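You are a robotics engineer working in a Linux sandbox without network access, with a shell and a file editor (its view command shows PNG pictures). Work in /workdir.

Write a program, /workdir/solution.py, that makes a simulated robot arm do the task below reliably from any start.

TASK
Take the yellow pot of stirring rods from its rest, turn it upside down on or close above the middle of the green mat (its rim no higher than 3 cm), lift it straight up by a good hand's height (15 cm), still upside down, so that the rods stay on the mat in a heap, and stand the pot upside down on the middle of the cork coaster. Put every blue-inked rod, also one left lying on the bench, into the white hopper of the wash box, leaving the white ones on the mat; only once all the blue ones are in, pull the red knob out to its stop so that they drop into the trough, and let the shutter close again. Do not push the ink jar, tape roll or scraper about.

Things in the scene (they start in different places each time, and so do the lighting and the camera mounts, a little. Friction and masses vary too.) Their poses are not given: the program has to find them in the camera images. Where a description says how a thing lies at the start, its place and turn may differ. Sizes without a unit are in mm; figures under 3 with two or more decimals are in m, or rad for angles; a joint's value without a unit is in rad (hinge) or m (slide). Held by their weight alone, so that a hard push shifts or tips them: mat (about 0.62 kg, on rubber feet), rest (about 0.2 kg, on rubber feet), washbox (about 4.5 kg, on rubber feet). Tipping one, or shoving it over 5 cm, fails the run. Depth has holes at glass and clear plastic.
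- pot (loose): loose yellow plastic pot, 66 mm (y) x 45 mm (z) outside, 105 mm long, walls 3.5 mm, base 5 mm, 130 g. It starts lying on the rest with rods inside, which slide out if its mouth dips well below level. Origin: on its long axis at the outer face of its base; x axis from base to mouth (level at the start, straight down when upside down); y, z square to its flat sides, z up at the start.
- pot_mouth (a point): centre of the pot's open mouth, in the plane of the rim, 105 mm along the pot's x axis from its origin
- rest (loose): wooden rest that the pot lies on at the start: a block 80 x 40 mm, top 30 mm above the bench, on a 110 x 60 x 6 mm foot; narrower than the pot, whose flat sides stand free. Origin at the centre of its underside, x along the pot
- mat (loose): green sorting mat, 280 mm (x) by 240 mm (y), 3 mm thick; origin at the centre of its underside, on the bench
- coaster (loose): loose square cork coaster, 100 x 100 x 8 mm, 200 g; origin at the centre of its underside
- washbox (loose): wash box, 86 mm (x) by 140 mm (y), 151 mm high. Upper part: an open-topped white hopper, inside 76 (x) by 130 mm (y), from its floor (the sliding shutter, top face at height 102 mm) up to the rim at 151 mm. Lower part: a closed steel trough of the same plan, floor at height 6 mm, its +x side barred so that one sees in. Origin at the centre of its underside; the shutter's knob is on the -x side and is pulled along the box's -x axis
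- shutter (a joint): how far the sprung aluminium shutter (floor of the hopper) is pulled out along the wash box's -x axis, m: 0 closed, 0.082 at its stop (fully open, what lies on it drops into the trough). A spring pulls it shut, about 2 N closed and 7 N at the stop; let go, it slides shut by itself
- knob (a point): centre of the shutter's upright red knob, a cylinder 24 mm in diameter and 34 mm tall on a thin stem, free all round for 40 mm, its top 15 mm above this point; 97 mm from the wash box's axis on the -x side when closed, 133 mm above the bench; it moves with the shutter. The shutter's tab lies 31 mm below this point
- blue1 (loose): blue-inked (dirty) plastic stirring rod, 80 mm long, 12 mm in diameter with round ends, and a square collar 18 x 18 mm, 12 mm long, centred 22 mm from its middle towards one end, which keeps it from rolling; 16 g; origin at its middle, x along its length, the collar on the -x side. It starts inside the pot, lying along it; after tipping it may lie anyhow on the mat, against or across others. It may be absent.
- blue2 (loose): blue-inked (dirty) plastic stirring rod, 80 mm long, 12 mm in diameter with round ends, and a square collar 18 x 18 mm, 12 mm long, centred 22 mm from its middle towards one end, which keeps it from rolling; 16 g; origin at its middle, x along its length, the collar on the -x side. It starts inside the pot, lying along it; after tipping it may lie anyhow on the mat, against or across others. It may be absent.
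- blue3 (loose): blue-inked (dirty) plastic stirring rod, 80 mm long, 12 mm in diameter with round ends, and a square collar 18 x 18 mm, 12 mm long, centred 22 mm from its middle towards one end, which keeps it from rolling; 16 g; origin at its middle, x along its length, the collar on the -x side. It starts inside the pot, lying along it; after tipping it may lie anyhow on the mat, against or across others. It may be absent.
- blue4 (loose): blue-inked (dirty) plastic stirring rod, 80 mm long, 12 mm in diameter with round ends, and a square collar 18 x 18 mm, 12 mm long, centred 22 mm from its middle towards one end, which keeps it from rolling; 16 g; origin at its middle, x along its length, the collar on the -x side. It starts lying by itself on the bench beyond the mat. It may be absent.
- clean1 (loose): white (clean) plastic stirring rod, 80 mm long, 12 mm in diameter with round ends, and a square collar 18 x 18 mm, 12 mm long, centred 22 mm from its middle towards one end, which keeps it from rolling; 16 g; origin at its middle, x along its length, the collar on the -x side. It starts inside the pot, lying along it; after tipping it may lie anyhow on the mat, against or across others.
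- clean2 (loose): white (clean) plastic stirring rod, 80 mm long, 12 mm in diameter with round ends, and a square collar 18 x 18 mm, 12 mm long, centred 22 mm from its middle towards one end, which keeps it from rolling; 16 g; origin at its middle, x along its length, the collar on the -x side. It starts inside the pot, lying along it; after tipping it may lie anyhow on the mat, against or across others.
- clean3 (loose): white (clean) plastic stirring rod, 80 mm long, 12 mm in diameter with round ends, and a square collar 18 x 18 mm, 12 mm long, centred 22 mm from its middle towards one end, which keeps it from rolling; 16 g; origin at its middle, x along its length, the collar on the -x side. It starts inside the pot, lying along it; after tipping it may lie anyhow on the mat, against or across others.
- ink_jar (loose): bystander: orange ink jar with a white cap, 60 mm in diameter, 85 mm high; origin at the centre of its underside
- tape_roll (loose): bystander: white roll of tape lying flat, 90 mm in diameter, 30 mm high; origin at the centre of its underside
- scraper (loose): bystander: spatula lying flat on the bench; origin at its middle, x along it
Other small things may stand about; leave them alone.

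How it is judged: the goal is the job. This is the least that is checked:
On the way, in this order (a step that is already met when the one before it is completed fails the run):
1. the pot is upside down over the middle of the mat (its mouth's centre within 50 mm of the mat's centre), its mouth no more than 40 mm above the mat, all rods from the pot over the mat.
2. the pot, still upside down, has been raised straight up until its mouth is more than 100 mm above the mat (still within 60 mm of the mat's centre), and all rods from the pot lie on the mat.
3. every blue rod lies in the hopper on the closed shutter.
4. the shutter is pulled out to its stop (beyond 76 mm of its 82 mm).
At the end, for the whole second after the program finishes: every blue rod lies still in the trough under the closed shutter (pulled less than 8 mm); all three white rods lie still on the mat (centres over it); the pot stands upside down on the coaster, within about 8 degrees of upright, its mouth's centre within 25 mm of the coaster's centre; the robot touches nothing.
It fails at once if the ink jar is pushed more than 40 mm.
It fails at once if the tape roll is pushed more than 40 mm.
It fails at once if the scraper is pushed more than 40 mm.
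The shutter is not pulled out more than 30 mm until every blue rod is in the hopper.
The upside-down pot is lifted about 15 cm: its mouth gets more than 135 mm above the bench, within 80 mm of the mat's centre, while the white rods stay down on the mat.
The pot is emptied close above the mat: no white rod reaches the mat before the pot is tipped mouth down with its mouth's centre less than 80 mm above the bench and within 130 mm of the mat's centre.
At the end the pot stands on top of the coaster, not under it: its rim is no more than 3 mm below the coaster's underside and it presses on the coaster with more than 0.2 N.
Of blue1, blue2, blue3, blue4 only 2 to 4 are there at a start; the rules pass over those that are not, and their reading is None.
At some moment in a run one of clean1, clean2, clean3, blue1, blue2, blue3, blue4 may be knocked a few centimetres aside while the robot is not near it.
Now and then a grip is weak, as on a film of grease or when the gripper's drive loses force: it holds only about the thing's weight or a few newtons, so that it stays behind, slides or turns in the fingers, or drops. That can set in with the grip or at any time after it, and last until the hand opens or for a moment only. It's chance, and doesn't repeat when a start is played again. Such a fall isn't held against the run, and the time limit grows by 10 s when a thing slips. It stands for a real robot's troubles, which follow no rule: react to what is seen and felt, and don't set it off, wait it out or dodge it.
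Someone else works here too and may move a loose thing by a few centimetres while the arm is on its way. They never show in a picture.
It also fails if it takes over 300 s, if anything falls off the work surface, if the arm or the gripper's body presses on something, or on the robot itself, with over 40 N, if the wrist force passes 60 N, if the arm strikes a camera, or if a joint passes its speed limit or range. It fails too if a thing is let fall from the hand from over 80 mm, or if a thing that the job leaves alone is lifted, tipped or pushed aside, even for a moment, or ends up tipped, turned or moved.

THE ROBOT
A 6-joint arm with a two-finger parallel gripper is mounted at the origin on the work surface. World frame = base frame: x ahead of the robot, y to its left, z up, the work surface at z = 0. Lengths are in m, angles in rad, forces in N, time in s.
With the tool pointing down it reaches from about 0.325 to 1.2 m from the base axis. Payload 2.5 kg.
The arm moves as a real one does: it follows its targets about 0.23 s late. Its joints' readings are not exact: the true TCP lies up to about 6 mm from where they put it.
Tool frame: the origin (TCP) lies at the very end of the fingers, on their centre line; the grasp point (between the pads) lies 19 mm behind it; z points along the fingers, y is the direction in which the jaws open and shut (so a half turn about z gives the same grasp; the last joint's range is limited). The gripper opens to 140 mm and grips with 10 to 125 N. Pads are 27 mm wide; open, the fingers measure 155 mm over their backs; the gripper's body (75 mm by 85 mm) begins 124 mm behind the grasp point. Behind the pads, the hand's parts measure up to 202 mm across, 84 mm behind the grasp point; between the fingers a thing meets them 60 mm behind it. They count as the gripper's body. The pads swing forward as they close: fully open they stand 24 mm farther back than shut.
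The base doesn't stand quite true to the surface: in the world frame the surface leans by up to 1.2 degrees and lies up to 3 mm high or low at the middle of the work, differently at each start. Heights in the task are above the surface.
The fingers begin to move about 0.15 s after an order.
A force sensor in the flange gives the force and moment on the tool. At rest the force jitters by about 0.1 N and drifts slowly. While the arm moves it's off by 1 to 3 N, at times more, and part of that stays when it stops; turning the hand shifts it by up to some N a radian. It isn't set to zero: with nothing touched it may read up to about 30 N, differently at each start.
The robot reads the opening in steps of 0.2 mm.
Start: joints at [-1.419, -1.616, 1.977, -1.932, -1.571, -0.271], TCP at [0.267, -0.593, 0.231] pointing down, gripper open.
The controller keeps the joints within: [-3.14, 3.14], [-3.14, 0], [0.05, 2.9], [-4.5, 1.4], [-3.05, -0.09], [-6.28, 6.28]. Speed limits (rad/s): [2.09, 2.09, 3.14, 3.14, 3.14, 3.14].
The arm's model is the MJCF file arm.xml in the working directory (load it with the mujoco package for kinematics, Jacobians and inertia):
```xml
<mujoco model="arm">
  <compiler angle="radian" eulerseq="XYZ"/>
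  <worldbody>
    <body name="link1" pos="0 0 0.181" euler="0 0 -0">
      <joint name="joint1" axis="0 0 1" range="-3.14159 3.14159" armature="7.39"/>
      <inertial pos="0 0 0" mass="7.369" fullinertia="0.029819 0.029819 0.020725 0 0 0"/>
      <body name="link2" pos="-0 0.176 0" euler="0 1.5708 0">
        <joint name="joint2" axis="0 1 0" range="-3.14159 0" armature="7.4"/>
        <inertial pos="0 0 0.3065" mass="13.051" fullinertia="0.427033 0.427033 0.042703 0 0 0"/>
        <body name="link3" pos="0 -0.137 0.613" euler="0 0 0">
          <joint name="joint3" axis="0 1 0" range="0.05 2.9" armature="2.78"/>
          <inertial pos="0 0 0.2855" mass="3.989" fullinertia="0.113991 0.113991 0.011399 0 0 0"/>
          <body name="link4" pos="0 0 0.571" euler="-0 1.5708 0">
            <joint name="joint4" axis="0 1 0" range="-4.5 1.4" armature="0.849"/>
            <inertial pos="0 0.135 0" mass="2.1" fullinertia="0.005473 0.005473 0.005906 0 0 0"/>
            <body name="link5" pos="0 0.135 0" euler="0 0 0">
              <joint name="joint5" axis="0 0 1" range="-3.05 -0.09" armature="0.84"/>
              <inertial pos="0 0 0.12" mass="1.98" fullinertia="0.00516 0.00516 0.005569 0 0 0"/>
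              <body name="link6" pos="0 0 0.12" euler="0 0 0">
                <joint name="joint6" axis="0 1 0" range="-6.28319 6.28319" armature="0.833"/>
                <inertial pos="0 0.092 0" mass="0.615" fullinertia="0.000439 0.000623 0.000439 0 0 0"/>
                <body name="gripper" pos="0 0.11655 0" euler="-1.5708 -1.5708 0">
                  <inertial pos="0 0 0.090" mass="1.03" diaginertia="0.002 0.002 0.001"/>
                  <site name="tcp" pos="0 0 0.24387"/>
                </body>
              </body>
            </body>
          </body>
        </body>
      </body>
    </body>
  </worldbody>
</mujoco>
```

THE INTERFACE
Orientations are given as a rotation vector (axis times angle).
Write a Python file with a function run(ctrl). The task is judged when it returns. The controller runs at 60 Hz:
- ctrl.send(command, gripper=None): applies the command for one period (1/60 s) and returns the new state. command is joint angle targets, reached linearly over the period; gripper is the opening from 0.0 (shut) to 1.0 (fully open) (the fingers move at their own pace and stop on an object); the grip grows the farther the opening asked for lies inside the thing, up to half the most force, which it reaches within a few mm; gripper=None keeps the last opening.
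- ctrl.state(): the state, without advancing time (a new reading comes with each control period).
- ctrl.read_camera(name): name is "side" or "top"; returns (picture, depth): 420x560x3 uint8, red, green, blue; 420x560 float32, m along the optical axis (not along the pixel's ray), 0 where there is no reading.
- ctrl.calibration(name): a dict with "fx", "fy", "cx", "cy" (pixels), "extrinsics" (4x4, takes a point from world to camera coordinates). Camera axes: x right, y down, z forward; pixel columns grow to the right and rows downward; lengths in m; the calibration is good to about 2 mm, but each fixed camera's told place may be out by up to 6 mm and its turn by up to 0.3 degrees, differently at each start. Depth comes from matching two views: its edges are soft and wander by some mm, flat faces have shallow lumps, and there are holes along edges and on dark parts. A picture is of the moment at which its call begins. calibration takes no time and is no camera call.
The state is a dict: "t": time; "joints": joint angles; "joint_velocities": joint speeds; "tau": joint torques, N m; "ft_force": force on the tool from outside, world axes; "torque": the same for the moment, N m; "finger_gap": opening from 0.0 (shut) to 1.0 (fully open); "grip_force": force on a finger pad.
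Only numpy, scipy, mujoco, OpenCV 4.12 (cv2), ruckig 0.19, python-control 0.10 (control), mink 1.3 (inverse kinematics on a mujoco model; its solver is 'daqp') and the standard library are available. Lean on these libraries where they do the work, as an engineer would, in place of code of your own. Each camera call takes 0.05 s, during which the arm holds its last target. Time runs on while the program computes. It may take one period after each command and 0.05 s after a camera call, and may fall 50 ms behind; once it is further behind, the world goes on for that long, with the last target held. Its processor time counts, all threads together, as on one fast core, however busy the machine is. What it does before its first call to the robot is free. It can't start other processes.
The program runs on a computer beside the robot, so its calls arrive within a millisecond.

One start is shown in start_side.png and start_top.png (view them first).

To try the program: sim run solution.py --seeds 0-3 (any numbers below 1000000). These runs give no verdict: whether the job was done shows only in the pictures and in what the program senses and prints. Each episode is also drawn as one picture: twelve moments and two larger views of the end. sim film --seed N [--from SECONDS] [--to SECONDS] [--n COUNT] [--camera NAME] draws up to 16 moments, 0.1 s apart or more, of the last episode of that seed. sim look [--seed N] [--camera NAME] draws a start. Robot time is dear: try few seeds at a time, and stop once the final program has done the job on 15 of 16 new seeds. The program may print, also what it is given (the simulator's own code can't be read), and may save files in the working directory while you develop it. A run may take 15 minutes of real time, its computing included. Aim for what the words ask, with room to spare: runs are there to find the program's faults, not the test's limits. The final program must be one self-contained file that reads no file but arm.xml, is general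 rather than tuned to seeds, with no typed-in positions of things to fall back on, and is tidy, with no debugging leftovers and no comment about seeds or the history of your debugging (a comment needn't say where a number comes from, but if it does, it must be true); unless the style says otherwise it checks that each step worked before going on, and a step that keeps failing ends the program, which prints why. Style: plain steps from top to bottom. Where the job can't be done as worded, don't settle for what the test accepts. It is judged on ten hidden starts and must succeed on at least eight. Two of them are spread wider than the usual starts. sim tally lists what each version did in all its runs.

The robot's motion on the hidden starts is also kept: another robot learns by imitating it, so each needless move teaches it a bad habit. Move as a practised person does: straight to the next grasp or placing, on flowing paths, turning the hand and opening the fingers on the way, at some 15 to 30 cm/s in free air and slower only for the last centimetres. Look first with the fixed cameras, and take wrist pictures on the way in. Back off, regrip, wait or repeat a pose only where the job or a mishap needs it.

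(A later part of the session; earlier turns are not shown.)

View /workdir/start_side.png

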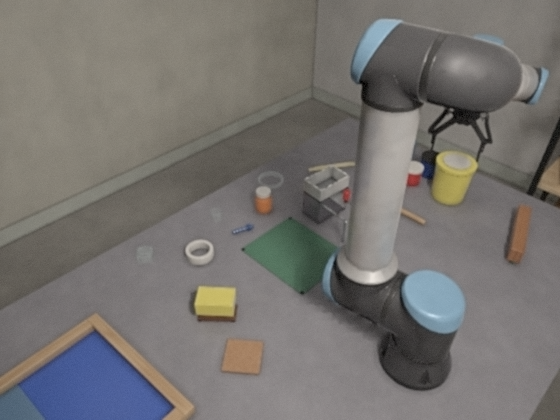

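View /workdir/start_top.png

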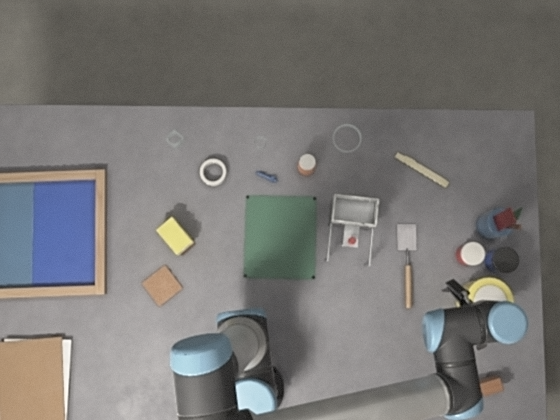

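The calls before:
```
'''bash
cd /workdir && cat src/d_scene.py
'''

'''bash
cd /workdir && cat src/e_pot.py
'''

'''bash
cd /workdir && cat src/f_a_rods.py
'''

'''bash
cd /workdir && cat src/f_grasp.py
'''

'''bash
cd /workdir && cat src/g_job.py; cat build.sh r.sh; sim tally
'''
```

```text


# ---------------------------------------------------------------- the scene

# The wash box in its own frame: body, the shutter's tab with the knob, and the two rails on their legs.
WASHBOX_PARTS = [((-0.043, -0.070, 0), (0.043, 0.070, HOPPER_RIM)), ((-0.118, -0.026, 0.09), (-0.043, 0.026, 0.102)),
                 ((-0.109, -0.012, 0.1), (-0.085, 0.012, KNOB_TOP))]
WASHBOX_PARTS += [((x0, y - 0.004, z0), (x1, y + 0.004, 0.104))
                  for y in (-0.068, 0.068) for x0, x1, z0 in ((-0.170, -0.043, 0.092), (-0.170, -0.160, 0))]


def filled(low, high, spacing=0.014):
    """Points on the faces of a box."""
    points = np.array(list(itertools.product(*[np.linspace(a, b, 2 + int((b - a) / spacing)) for a, b in zip(low, high)])))
    return points[(np.isclose(points, low) | np.isclose(points, high)).any(1)]


WASHBOX_POINTS = np.concatenate([filled(*part) for part in WASHBOX_PARTS])


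def pot_shape(pose, size):
    """Corners of the pot; its pose is the centre, the heading of the mouth and how far the mouth is raised."""
    return corners(size) @ turn(pose[3], pose[4]).T + pose[:3]


class Scene:
    """What is known about the things on the bench, kept up to date from the two cameras."""

    def __init__(self, ctrl):
        self.ctrl = ctrl
        self.cameras = [Camera(ctrl, name) for name in ("top", "side")]
        exposures = [expose(ctrl, camera.name, 2) for camera in self.cameras]
        self.arm = Arm(ctrl, *level_cameras(self.cameras, exposures))
        self.doubt = np.diag([0.005, 0.005, 0.004]) ** 2  # covariance of the arm's bias
        self.height_felt = False
        self.rods, self.grain = [], 0.0  # the rods seen last, and the heading along which they were poured out
        self.in_hopper = 0

        top, side = [View(camera, *exposure, self.arm) for camera, exposure in zip(self.cameras, exposures)]
        self.views = [top, side]
        self.mat = align_cameras(top, side, find_slab(top, green, MAT_SIZE, 0, "mat"))
        self.coaster = find_slab(top, cork, COASTER_SIZE, 0, "coaster")
        x, y, yaw = find_slab(top, yellow, POT_SIZE, REST_TOP, "pot")
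        self.pot = np.array([x, y, REST_TOP + POT_SIZE[2] / 2, nearest_angle(yaw, np.arctan2(y, x)), 0.0])
        self.pot_size = POT_SIZE
        self.hold = None  # while the pot is held: its centre from the TCP in its own frame, and the hand's tilt to it

        knob = find_knob(top)
        guesses = [np.r_[knob - KNOB_X * heading(yaw)[:2], yaw] for yaw in np.arange(-1.2, 1.3, 0.4)]
        self.washbox, score = max((find_washbox([top], guess, 0.02, 0.2) for guess in guesses), key=lambda f: f[1])
        if score < 0.3:
            raise Failure("the wash box is not to be seen")
        self.map_clutter(top)
        self.white_at_start = {view.camera.name: cv2.dilate((view.rgb.min(2) > 1.12) & (view.hidden == 0) * np.uint8(1), np.ones((5, 5)))
                               for view in (top, side)}
        rest = filled((-0.045, -0.025, REST_TOP - 0.001), (0.045, 0.025, REST_TOP)) @ turn(yaw).T + [x, y, 0]
        self.clutter = np.concatenate([self.clutter, rest])

    def look(self, frames=1):
        """A view from each camera; the arm goes on moving between the pictures."""
        views = []
        for camera in self.cameras:
            self.arm.step()
            views.append(View(camera, *expose(self.ctrl, camera.name, frames), self.arm))
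        self.arm.step()
        if self.hold:
            self.pot = self.held_pot(views[1].pose)
        self.views = views
        return views

    def map_clutter(self, top):
        """Points on the things that stand about, and their outlines."""
        points = top.camera.cloud(top.depth)
        height = cv2.medianBlur(np.where(top.depth > 0, points[..., 2], 0).astype(np.float32), 3)
        known = cv2.dilate(top.hidden, np.ones((13, 13)))
        rods = cv2.dilate((blue(*cv2.split(top.rgb)) > 2).astype(np.uint8), np.ones((5, 5))) & (height < 0.03)
        solid = ((height > 0.014) & (top.depth > 0) & (known == 0) & (rods == 0)).astype(np.uint8)
        solid = cv2.morphologyEx(solid, cv2.MORPH_OPEN, np.ones((3, 3)))[::2, ::2] > 0
        tops = points[::2, ::2][solid] + 0.008 * UP
        tops = tops[in_work_area(tops * [0.9, 0.8, 1]) & (np.hypot(*tops[:, :2].T) > 0.25)]
        for pose, low, high in ((self.washbox, (-0.19, -0.09), (0.06, 0.09)), (self.mat, (-0.14, -0.12), (0.14, 0.12)),
                                (self.coaster, (-0.06, -0.06), (0.06, 0.06)), (self.pot[[0, 1, 3]], (-0.07, -0.05), (0.07, 0.05))):
            local = ((tops - [*pose[:2], 0]) @ turn(pose[2]))[:, :2]
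            tops = tops[((local < low) | (local > high)).any(1)]
        self.clutter_shapes = []
        for contour in cv2.findContours(cv2.dilate(top.marks(tops), np.ones((5, 5))), cv2.RETR_EXTERNAL, cv2.CHAIN_APPROX_NONE)[0]:
            part = tops[outside_by(top.camera.project(tops), contour[:, 0].astype(float)) < 0]
            rim = cv2.convexHull(part[:, :2].astype(np.float32))[:, 0]
            rim = rim + 0.008 * np.sign(rim - rim.mean(0))
            self.clutter_shapes.append(np.array([[*p, z] for p in rim for z in (0, part[:, 2].max())]))
        sides = [tops[tops[:, 2] > z + 0.01][::2] * [1, 1, 0] + z * UP for z in (0.03, 0.06, 0.09)]
        self.clutter = np.concatenate([tops, *sides])

    def obstacles(self, near, within, pot=True):
        """Points on everything that the hand must keep clear of, around a place."""
        points = [self.clutter, WASHBOX_POINTS @ turn(self.washbox[2]).T + [*self.washbox[:2], 0]]
        if pot and not self.hold:
            points.append(filled(-self.pot_size / 2, self.pot_size / 2) @ turn(*self.pot[3:]).T + self.pot[:3])
        points = np.concatenate(points)
        return points[np.linalg.norm(points[:, :2] - near[:2], axis=1) < within]

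    def known_shapes(self, view):
        """Shapes that a rod must not be looked for in: the wash box, the pot, the clutter and whatever is held."""
        shapes = [block(*part) @ turn(self.washbox[2]).T + [*self.washbox[:2], 0] for part in WASHBOX_PARTS]
        shapes.append(pot_shape(self.pot, self.pot_size + 0.006))
        if view.holding:
            shapes.append(corners([0.18, 0.04, 0.05]) @ hand_axes(view.pose).T + view.pose[:3])
        return shapes + self.clutter_shapes

    def tallest(self, start, end, width):
        """Height of the tallest obstacle beside the straight way between two places."""
        points, way = self.obstacles(start, 2.0), end[:2] - start[:2]
        offsets = points[:, :2] - start[:2]
        share = np.clip(offsets @ way / (way @ way + 1e-9), 0, 1)
        return points[np.linalg.norm(offsets - share[:, None] * way, axis=1) < width, 2].max(initial=0.0)

    def calibrate(self, views, drift=0.0007):
        """Correct the arm's bias from where the fingertips are seen; it may have drifted since the last time."""
        self.doubt += np.diag([1, 1, 0.2]) * drift ** 2
        weight, pull = np.linalg.inv(self.doubt), np.zeros(3)
        for view in views:
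            slope = view.camera.slope(view.pose[:3])
            shift, trust = find_fingertips(view, slope @ self.doubt @ slope.T)
            weight += slope.T @ trust @ slope
            pull += slope.T @ trust @ shift
            self.arm.keep_moving()
        self.doubt = np.linalg.inv(weight)
        self.arm.bias = self.arm.bias + np.r_[self.doubt @ pull, 0, 0]

    def touched_down(self, error):
        """Correct the arm's bias from a touch that showed the hand to be `error` higher than thought."""
        gain = self.doubt[2] / (self.doubt[2, 2] + 0.0005 ** 2)
        self.arm.bias = self.arm.bias + np.r_[gain * error, 0, 0]
        self.doubt = self.doubt - np.outer(gain, self.doubt[2])
        self.height_felt = True

    def track(self, views, pose, colour, size):
        """Follow a flat thing that may have been moved."""
        for view in views:
            view.cover(view.hidden, [pot_shape(self.pot, self.pot_size + 0.01)])
        fit = fit_patch(views, colour, slab(size), pose, [0.02, 0.02, 0.1], self.arm.keep_moving)
        moved = np.abs((fit.pose - pose) * [1, 1, 0.1]).max() > 0.005
        return fit.pose if moved and fit.match > 0.8 and fit.gain > 80 else pose

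    def travel(self, goal, width=0.09, spare=0.035):
        """Queue a way to a pose: up, across above everything in between, and down, as rounded as there is room for."""
        arm = self.arm
        start = arm.aim
        height = max(self.tallest(start, goal, width) + spare, start[2], goal[2])
        points = self.obstacles(start, np.linalg.norm(goal[:2] - start[:2]) + width)

        def safe(pose):
            if min(np.linalg.norm(pose[:2] - end[:2]) for end in (start, goal)) < 0.006:
                return True
            beside = np.linalg.norm(points[:, :2] - pose[:2], axis=1) < width
            return pose[2] > points[beside, 2].max(initial=0.02) + spare - 0.012

        if height > start[2] + 0.002:
            arm.go(np.r_[start[:2], height, start[3:]], overlap=0.45)
        for way in (np.r_[goal[:2], height, goal[3:]], goal):
            if np.abs(way - arm.aim).max() > 1e-4:
                overlap = next((o for o in (0.9, 0.7, 0.55, 0.4) if all(map(safe, arm.preview(way, FREE_SPEED, o)))), 0.25)
                arm.go(way, overlap=overlap)

    def in_sight(self, points, joints):
        """Whether the top camera would see these points past the arm."""
        camera = self.cameras[0]
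        pixels = camera.project(points)
        return all(outside_by(pixels, camera.project(shape)).min() > 0 for shape in self.arm.link_shapes(joints))

    def step_aside(self, points):
        """Unless the top camera sees these points past the arm, take the upright hand the least way that lets it.

        The hand goes to the right if it can, as on the left it stands before the side camera.
        """
        arm = self.arm
        if self.in_sight(points, arm.inverse(arm.goal, arm.joints, 8)):
            return
        ways = itertools.product(np.arange(0.06, 0.6, 0.04), (-1.57, -1.0, -2.2, 1.57, 2.2))
        for distance, direction in sorted(ways, key=lambda way: way[0] + 0.3 * (way[1] > 0)):
            pose = np.r_[arm.aim[:2] + distance * heading(direction)[:2], max(arm.aim[2], 0.19), arm.aim[3], 0]
            path = arm.joint_path([pose]) if in_work_area(pose) else []
            arm.keep_moving()
            if path and self.in_sight(points, path[0]):
                return self.travel(pose)

    def hopper_rim(self):
        return block(*WASHBOX_PARTS[0])[1::2] @ turn(self.washbox[2]).T + [*self.washbox[:2], 0]

    def track_washbox(self, views):
        """Find the wash box again, with the arm out of the top camera's way, if it seems to have been moved."""
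        _, before = find_washbox(views, self.washbox, 0.0, 0.0)
        found, score = find_washbox(views, self.washbox, 0.055, 0.1, self.arm.keep_moving)
        log('box', found - self.washbox, round(before, 2), round(score, 2))
        if score < 1.25 * before + 0.06:
            return False
        self.step_aside(self.hopper_rim() + corners([0.06, 0.06, 0])[::2])
        self.arm.settle()
        self.washbox, _ = find_washbox(self.look(), self.washbox, 0.07, 0.25, self.arm.keep_moving)
        print("the wash box seemed to have moved and has been found again")
        return True

    def held_pot(self, hand):
        """Pose of the held pot for a pose of the hand."""
        offset, tilt = self.hold
        return np.r_[hand[:3] + turn(hand[3], hand[4] - tilt) @ offset, hand[3], hand[4] - tilt]
```

```text


# ---------------------------------------------------------------- the pot

POT_OPENING = 0.105
POT_GRASP = -0.0065  # the pot's centre of mass, from its middle towards the mouth
TIP_SPEED = 1.7
# The way from a level pot to one upside down: how far the mouth dips (degrees), how far it is ahead of the mat's
# middle and how high its lower lip is. Half way the pot draws back off the rods, so that they come to lie flat;
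# left standing, they would topple and scatter. It ends past their collars, where the heap is low.
TIPPING = [(0, -0.045, 0.027), (22.5, -0.045, 0.016), (40, -0.049, 0.011), (43, -0.066, 0.022), (45, -0.092, 0.030),
           (50, -0.108, 0.032), (62, -0.086, 0.034), (78, -0.028, 0.034), (90, 0.020, 0.032)]
TIPPING_KNOTS = np.linspace(0, 1, len(TIPPING))
TIPPING_CURVE = PchipInterpolator(TIPPING_KNOTS, TIPPING)
KNOT_ANGLE = np.pi / 8  # the most that the pot turns from one knot to the next


def hand_for(hold, size, mouth, yaw, pitch):
    """The hand pose that puts the held pot's mouth at a place."""
    offset, tilt = hold
    return np.r_[mouth - turn(yaw, pitch) @ (offset + [size[0] / 2, 0, 0]), yaw, pitch + tilt]


def tipping(hold, size, mat, yaw, progress):
    """Hand pose on the way from a level pot (0) to one upside down over the mat's middle (1)."""
    dip, ahead, lip = TIPPING_CURVE(progress)
    mouth = np.r_[mat[:2], MAT_SIZE[2] + lip + size[2] / 2 * np.cos(np.radians(dip))] + ahead * heading(yaw)
    return hand_for(hold, size, mouth, yaw, -np.radians(dip))


def room_for(scene, obstacles, hold, poses, gap):
    """Clearance of the hand and the held pot along some poses, counted up to 4 cm."""
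    room, pot_box = 0.04, np.array([[hold[0] - scene.pot_size / 2, hold[0] + scene.pot_size / 2]])
    for pose in poses:
        room = min(room, clearance(obstacles, hand_axes(pose), pose[:3], hand_boxes(gap)),
                   clearance(obstacles, turn(pose[3], pose[4] - hold[1]), pose[:3], pot_box))
        scene.arm.keep_moving()
    return room


def plan_tipping(scene, hold, start):
    """The heading to tip the pot along, and its merit: room all round and little turning of the hand."""
    obstacles = scene.obstacles(scene.mat, 0.42, pot=False)[::2]
    best = (-np.inf, None)
    for change in sorted(np.radians(np.arange(-150, 151, 10)), key=abs):
        if best[0] > 0.04 - 0.008 * abs(change):
            break
        poses = [tipping(hold, scene.pot_size, scene.mat, start[3] + change, s) for s in TIPPING_KNOTS]
        scene.arm.keep_moving()
        path = scene.arm.joint_path([raised((start + poses[0]) / 2, 0.03), raised(poses[0], 0.02)] + poses)
        if path:
            haste = (np.abs(np.diff(path[2:], axis=0)) / JOINT_SPEEDS).max() * TIP_SPEED / KNOT_ANGLE
            merit = room_for(scene, obstacles, hold, poses[:3] + poses[5:], scene.pot_size[1]) - 0.008 * abs(change)
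            merit -= 0.02 * max(haste - 0.9, 0)
            best = max(best, (merit, start[3] + change), key=lambda b: b[0])
    return best


def pot_grasp(pot, size, tilt):
    """Hand pose, and the hold it gives, for taking the pot across two flat sides with the hand tilted to it."""
    hand = np.r_[pot[:3] + POT_GRASP * turn(*pot[3:])[:, 0], pot[3], pot[4] + tilt]
    hand = along_fingers(hand, GRASP_BACK - 0.005 + tip_setback(size[1]))
    lowest = hand_shapes(hand, size[1])[0][:, 2].min()
    hand = raised(hand, max(0.0, 0.012 - lowest))
    return hand, ((pot[:3] - hand[:3]) @ turn(*pot[3:]), tilt)


def choose_pot_tilt(scene, full):
    """The hand turns a quarter turn with the pot; leaning it beforehand shares that out on both sides of upright."""
    lying = abs(scene.pot[4]) < 0.8
    tilts = [35, 28, 21, 14, 7] if lying else [90, 60, 120] if scene.pot[4] < 0 else [-55, -70, -85]
    obstacles, best = scene.obstacles(scene.pot, 0.4, pot=False), (-np.inf, None)
    obstacles = obstacles[np.linalg.norm(obstacles[:, :2] - scene.pot[:2], axis=1) > 0.075][::2]
    for rank, tilt in enumerate(np.radians(tilts)):
        hand, hold = pot_grasp(scene.pot, scene.pot_size, tilt)
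        if best[0] < 0.04 - 0.005 * rank and scene.arm.joint_path([raised(hand, 0.08), hand]):
            merit = clearance(obstacles, hand_axes(hand), hand[:3], hand_boxes(POT_OPENING)) + 0.02
            merit = min(merit, plan_tipping(scene, hold, hand)[0] if full and lying else 0.04)
            best = max(best, (merit - 0.005 * rank, tilt), key=lambda b: b[0])
    if best[1] is None:
        raise Failure("the pot is out of the arm's reach")
    return best[1]


def fit_pot(scene, views, pose, size, spread):
    return fit_patch(views, yellow, lambda p, _: pot_shape(p, size), pose, spread, scene.arm.keep_moving)


def shows_label(views, pot, end):
    """Whether the end of the pot (-1 base, 1 mouth) has the base's white label: 1 yes, -1 no, 0 not to be seen."""
    normal = end * turn(*pot[3:])[:, 0]
    centre = pot[:3] + POT_SIZE[0] / 2 * normal
    for view in views[::-1]:
        sight, pixel = view.camera.place - centre, view.camera.project(centre)
        if normal @ sight > 0.3 * np.linalg.norm(sight) and view.shows(pixel):
            colours = view.sample(pixel + np.dstack(np.mgrid[-2:3, -2:3])).reshape(-1, 3)
            return 1 if (colours[:, 2] / colours[:, 0]).max() > 0.78 else -1
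    return 0


def find_pot(scene, full):
    """Find the pot after a mishap, on whichever of its faces it has come to lie."""
    scene.step_aside(scene.pot[:3] + corners([0.16, 0.16, 0]))
    scene.arm.settle()
    views = scene.look(2)
    patches = [b for view in views for b in blobs(view, yellow, 0.05) if 0.03 < b[2][1] and b[2][0] < 0.19]
    if not patches:
        raise Failure("the pot is not to be seen")
    _, centre, _, yaw = min(patches, key=lambda b: np.linalg.norm(b[1] - scene.pot[:2]))
    yaw, on_edge = nearest_angle(yaw, scene.pot[3]), POT_SIZE[[0, 2, 1]]
    ways = [(POT_SIZE, 0.027, yaw, 0), (POT_SIZE, REST_TOP + 0.0225, yaw, 0), (on_edge, 0.037, yaw, 0)]
    ways += [(POT_SIZE, 0.056, yaw + change, -np.pi / 2) for change in (0, np.pi / 2)]
    fits = [fit_pot(scene, views, np.r_[centre, way[1:]], way[0], [0.02, 0.02, 0.003, 0.5, 0.05]) for way in ways]
    fit, (size, *_) = max(zip(fits, ways), key=lambda f: f[0].agreement)
    pot = fit.pose
    if abs(pot[4]) > 0.8:
        pot[3] = nearest_angle(pot[3], np.arctan2(pot[1], pot[0]))
        pot[4] = -np.pi / 2 if shows_label(views, np.r_[pot[:4], -np.pi / 2], -1) >= 0 else np.pi / 2
    elif not full and shows_label(views, pot, -1) < shows_label(views, pot, 1):
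        pot[3:] = nearest_angle(pot[3] + np.pi, 0, 2 * np.pi), -pot[4]
    scene.pot, scene.pot_size = pot, size


def check_hold(scene, views, most=0.026):
    """Make sure that the pot is still in the hand, and take note if it has slid or turned; returns how far it seems off."""
    def shifted(p, view):
        expected = scene.held_pot(view.pose)
        return np.r_[expected[:3] + turn(*expected[3:]) @ p[:3], expected[3], expected[4] + p[3]]

    fit = fit_patch(views, yellow, lambda p, view: pot_shape(shifted(p, view), scene.pot_size), np.zeros(4),
                    [0.006, 0.0015, 0.006, 0.15], scene.arm.keep_moving)
    log('hold', scene.arm.state['t'], fit, scene.arm.state['grip_force'])
    slid = np.linalg.norm(fit.pose[:3])
    if (slid > most and fit.gain > 110) or (fit.match < 0.6 and abs(fit.agreement) > 100):
        raise Slip("the pot is sliding out of the fingers")
    if fit.gain > 110 and (slid > 0.013 or abs(fit.pose[3]) > 0.15):
        hand, scene.pot = views[1].pose, shifted(fit.pose, views[1])
        scene.hold = (scene.pot[:3] - hand[:3]) @ turn(*scene.pot[3:]), hand[4] - scene.pot[4]
        print(f"the pot has slid {1000 * slid:.0f} mm and turned {np.degrees(fit.pose[3]):.0f} degrees in the fingers")
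    return min(slid, 0.013)


def take_pot(scene, full):
    arm = scene.arm
    arm.gap_order = POT_OPENING
    top = pot_shape(scene.pot, scene.pot_size)[:, 2].max()
    height = max(scene.tallest(arm.aim, scene.pot, 0.13) + 0.04, top + 0.05)
    far = np.linalg.norm(arm.aim[:2] - scene.pot[:2]) > 0.15
    if far:  # get going while the grasp is being chosen
        arm.go(raised(arm.aim, max(0.0, height - arm.aim[2])))
        arm.go(np.r_[scene.pot[:2], height, scene.pot[3], 0], overlap=0.3)
    tilt = choose_pot_tilt(scene, full)
    hand, _ = pot_grasp(scene.pot, scene.pot_size, tilt)
    hover = np.r_[hand[:2], top + 0.025, hand[3:]]
    if far:
        arm.go(hover, overlap=1.1)
        arm.run(0.35)
        scene.calibrate(scene.look(), 0.0)
    else:
        scene.travel(hover)
    arm.run()

    views = scene.look()
    scene.calibrate(views, 0.0005)
    fit = fit_pot(scene, views, scene.pot, scene.pot_size, [0.02, 0.02, 0.0005, 0.2, 0.002])
    log('pot', np.degrees(tilt), fit.pose - scene.pot, fit[1:], 'bias', arm.bias, np.sqrt(np.diag(scene.doubt)))
    if fit.match < 0.7:
        raise Slip("the pot is not where it was")
    if np.abs((fit.pose - scene.pot) * [1, 1, 0, 0.08, 0]).max() > 0.007:
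        scene.pot = fit.pose
    hand, hold = pot_grasp(scene.pot, scene.pot_size, tilt)
    arm.go(np.r_[hand[:2], arm.aim[2], hand[3:]])
    arm.go(hand, 0.15, overlap=0.3)
    arm.settle()
    # A light grip lets the pot give way if a rod gets under its rim.
    if not arm.grip(scene.pot_size[1] - 0.002) or arm.gap > scene.pot_size[1] + 0.008:
        raise Slip("the fingers did not close on the pot's sides")
    scene.hold = hold


def let_go_of_pot(scene):
    arm = scene.arm
    if scene.hold and arm.holding:
        scene.pot = scene.held_pot(arm.pose)
    scene.hold = None
    arm.grip(scene.pot_size[1] + 0.03)
    arm.go(along_fingers(arm.aim, -0.05), 0.2)


def tip_pot(scene):
    """Carry the pot level from its rest and turn it upside down close above the mat."""
    arm = scene.arm
    start = arm.aim
    arm.go(raised(start, 0.045), 0.1)
    arm.run(0.15)
    check_hold(scene, scene.look(), most=0.013)
    _, yaw = plan_tipping(scene, scene.hold, start)
    if yaw is None:
        raise Failure("the mat is out of the arm's reach")
    log('tip', _, np.degrees(yaw), scene.mat)

    def path(progress):
        return tipping(scene.hold, scene.pot_size, scene.mat, yaw, progress)

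    level = path(0)
    height = max(arm.aim[2], level[2] + scene.tallest(start, level, 0.08) - 0.01)
    arm.go(raised(arm.aim, height - arm.aim[2]), overlap=0.4)
    arm.go(np.r_[level[:2], height, level[3:]], 0.25, overlap=0.25)
    arm.go(level, 0.15, overlap=0.65)
    arm.run()
    views = scene.look()
    check_hold(scene, views)
    scene.mat = scene.track(views, scene.mat, green, MAT_SIZE)
    if np.abs(path(0) - arm.aim).max() > 1e-4:
        arm.go(path(0), 0.15)
    scene.grain = yaw
    log('tipping at', arm.state['t'], scene.mat)
    arm.swing(path, KNOT_ANGLE * (len(TIPPING) - 1), TIP_SPEED, 7.0)
    check_hold(scene, scene.look())

    def upside_down(rim):
        return hand_for(scene.hold, scene.pot_size, np.r_[mouth, MAT_SIZE[2] + rim], yaw, steepest(scene.hold))

    mouth = scene.mat[:2] + TIPPING[-1][1] * heading(yaw)[:2]
    if abs(scene.held_pot(arm.aim)[4] + np.pi / 2) > 0.1:  # it gave way: turn on, clear of the rods
        arm.go(raised(arm.aim, 0.015), 0.1)
        arm.go(upside_down(0.048), 0.12, overlap=0.15)
        arm.settle()
    arm.go(upside_down(0.022), 0.02)
    arm.feel_way(6.0)
    log('lowered', arm.pose[2] - upside_down(0)[2])


def steepest(hold):
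    """The pot's pitch nearest to mouth down that keeps the hand from pointing upward."""
    return max(-np.pi / 2, -1.55 - hold[1])


def empty_pot(scene):
    """Tip the pot over the mat and lift it straight up off the rods."""
    for _ in range(4):
        try:
            take_pot(scene, full=True)
            if abs(scene.pot[4]) < 0.8:
                tip_pot(scene)
            scene.arm.go(raised(scene.arm.aim, 0.15), 0.12)
            scene.arm.run(0.15)
            return
        except Slip as why:
            print(f"{why}; taking the pot again")
            back_off_pot(scene, full=True)
    raise Failure("the pot could not be emptied")


def back_off_pot(scene, full):
    """After a slip: put the pot down if it is still in the fingers, let go and look for it."""
    scene.arm.stop()
    if scene.arm.holding:
        scene.arm.holding = False
        scene.arm.settle()
        if scene.arm.gap > scene.arm.gap_order + 0.0005:
            scene.arm.go(raised(scene.arm.aim, -0.04), 0.025)
            scene.arm.feel_way(3.5)
        scene.pot = scene.held_pot(scene.arm.pose) if scene.hold else scene.pot
    let_go_of_pot(scene)
    scene.arm.go(raised(scene.arm.aim, 0.05), overlap=0.3)
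    find_pot(scene, full)


def set_pot_down(scene):
    """Set the held pot on the coaster: mouth down, or on its side if the hand cannot turn it that far."""
    arm = scene.arm
    pitch = steepest(scene.hold) if steepest(scene.hold) < -1.4 else 0.0

    def over_coaster(yaw, above):
        pot = np.r_[scene.coaster[:2], 0, yaw, pitch]
        pot[2] = COASTER_SIZE[2] + above - pot_shape(pot, scene.pot_size)[:, 2].min()
        return np.r_[pot[:3] - turn(yaw, pitch) @ scene.hold[0], yaw, pitch + scene.hold[1]]

    obstacles, best = scene.obstacles(scene.coaster, 0.42)[::2], (-np.inf, None)
    outward = nearest_angle(np.arctan2(*scene.coaster[1::-1]), arm.aim[3], 2 * np.pi)
    costs = {yaw: 0.004 * abs(yaw - arm.aim[3]) + 0.008 * max(abs(yaw - outward) - 0.6, 0)
             for yaw in arm.aim[3] + np.radians(np.arange(-225, 226, 15))}
    for yaw in sorted(costs, key=costs.get):
        down = over_coaster(yaw, 0)
        poses = [raised(down, 0.1), down, along_fingers(down, -0.05)]
        if best[0] < 0.03 - costs[yaw] and arm.joint_path(poses):
            room = min(room_for(scene, obstacles, scene.hold, poses, POT_OPENING), 0.03)
            best = max(best, (room - costs[yaw], yaw), key=lambda b: b[0])
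    yaw = best[1]
    log('stand', best)
    if yaw is None:
        raise Failure("the coaster is out of the arm's reach")

    hover = over_coaster(yaw, 0.035)
    height = max(arm.aim[2], hover[2] + scene.tallest(arm.aim, hover, 0.1) + 0.02)
    arm.go(raised(arm.aim, height - arm.aim[2]), 0.15, overlap=0.1)
    arm.go(np.r_[hover[:2], height, hover[3:]], overlap=0.15)
    arm.go(hover, 0.22, overlap=0.7)
    arm.run()
    views = scene.look()
    doubt = check_hold(scene, views)
    scene.coaster = scene.track(views, scene.coaster, cork, COASTER_SIZE)
    pitch = pitch and steepest(scene.hold)
    arm.go(over_coaster(yaw, 0.035))
    arm.go(over_coaster(yaw, 0.006 + 0.7 * doubt), 0.1, overlap=0.2)
    arm.run(0.1)
    arm.go(over_coaster(yaw, -0.018), 0.018, overlap=0.1)
    arm.feel_way()
    log('stood', arm.pose[2] - over_coaster(yaw, 0)[2])
    let_go_of_pot(scene)


def pot_stands(scene, views):
    """Whether the pot is seen standing mouth down on the middle of the coaster."""
    fit = fit_pot(scene, views, scene.pot, scene.pot_size, [0.01, 0.01, 0.002, 0.1, 0.02])
    log('stands', fit, fit.pose[:2] - scene.coaster[:2], shows_label(views, fit.pose, -1))
    scene.pot = fit.pose
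    return (fit.match > 0.8 and fit.pose[4] < -1.3 and shows_label(views, fit.pose, -1) >= 0
            and np.linalg.norm(fit.pose[:2] - scene.coaster[:2]) < 0.018)


def stand_pot(scene):
    """Stand the empty pot upside down on the coaster."""
    for _ in range(5):
        try:
            if not scene.hold:
                take_pot(scene, full=False)
            set_pot_down(scene)
            scene.arm.go(raised(scene.arm.aim, 0.05), overlap=0.3)
            scene.arm.run(0.3)
            if pot_stands(scene, scene.look(2)):
                return
            print("the pot does not stand on the coaster; taking it again")
            find_pot(scene, full=False)
        except Slip as why:
            print(f"{why}; taking the pot again")
            back_off_pot(scene, full=False)
    raise Failure("the pot could not be stood on the coaster")
```

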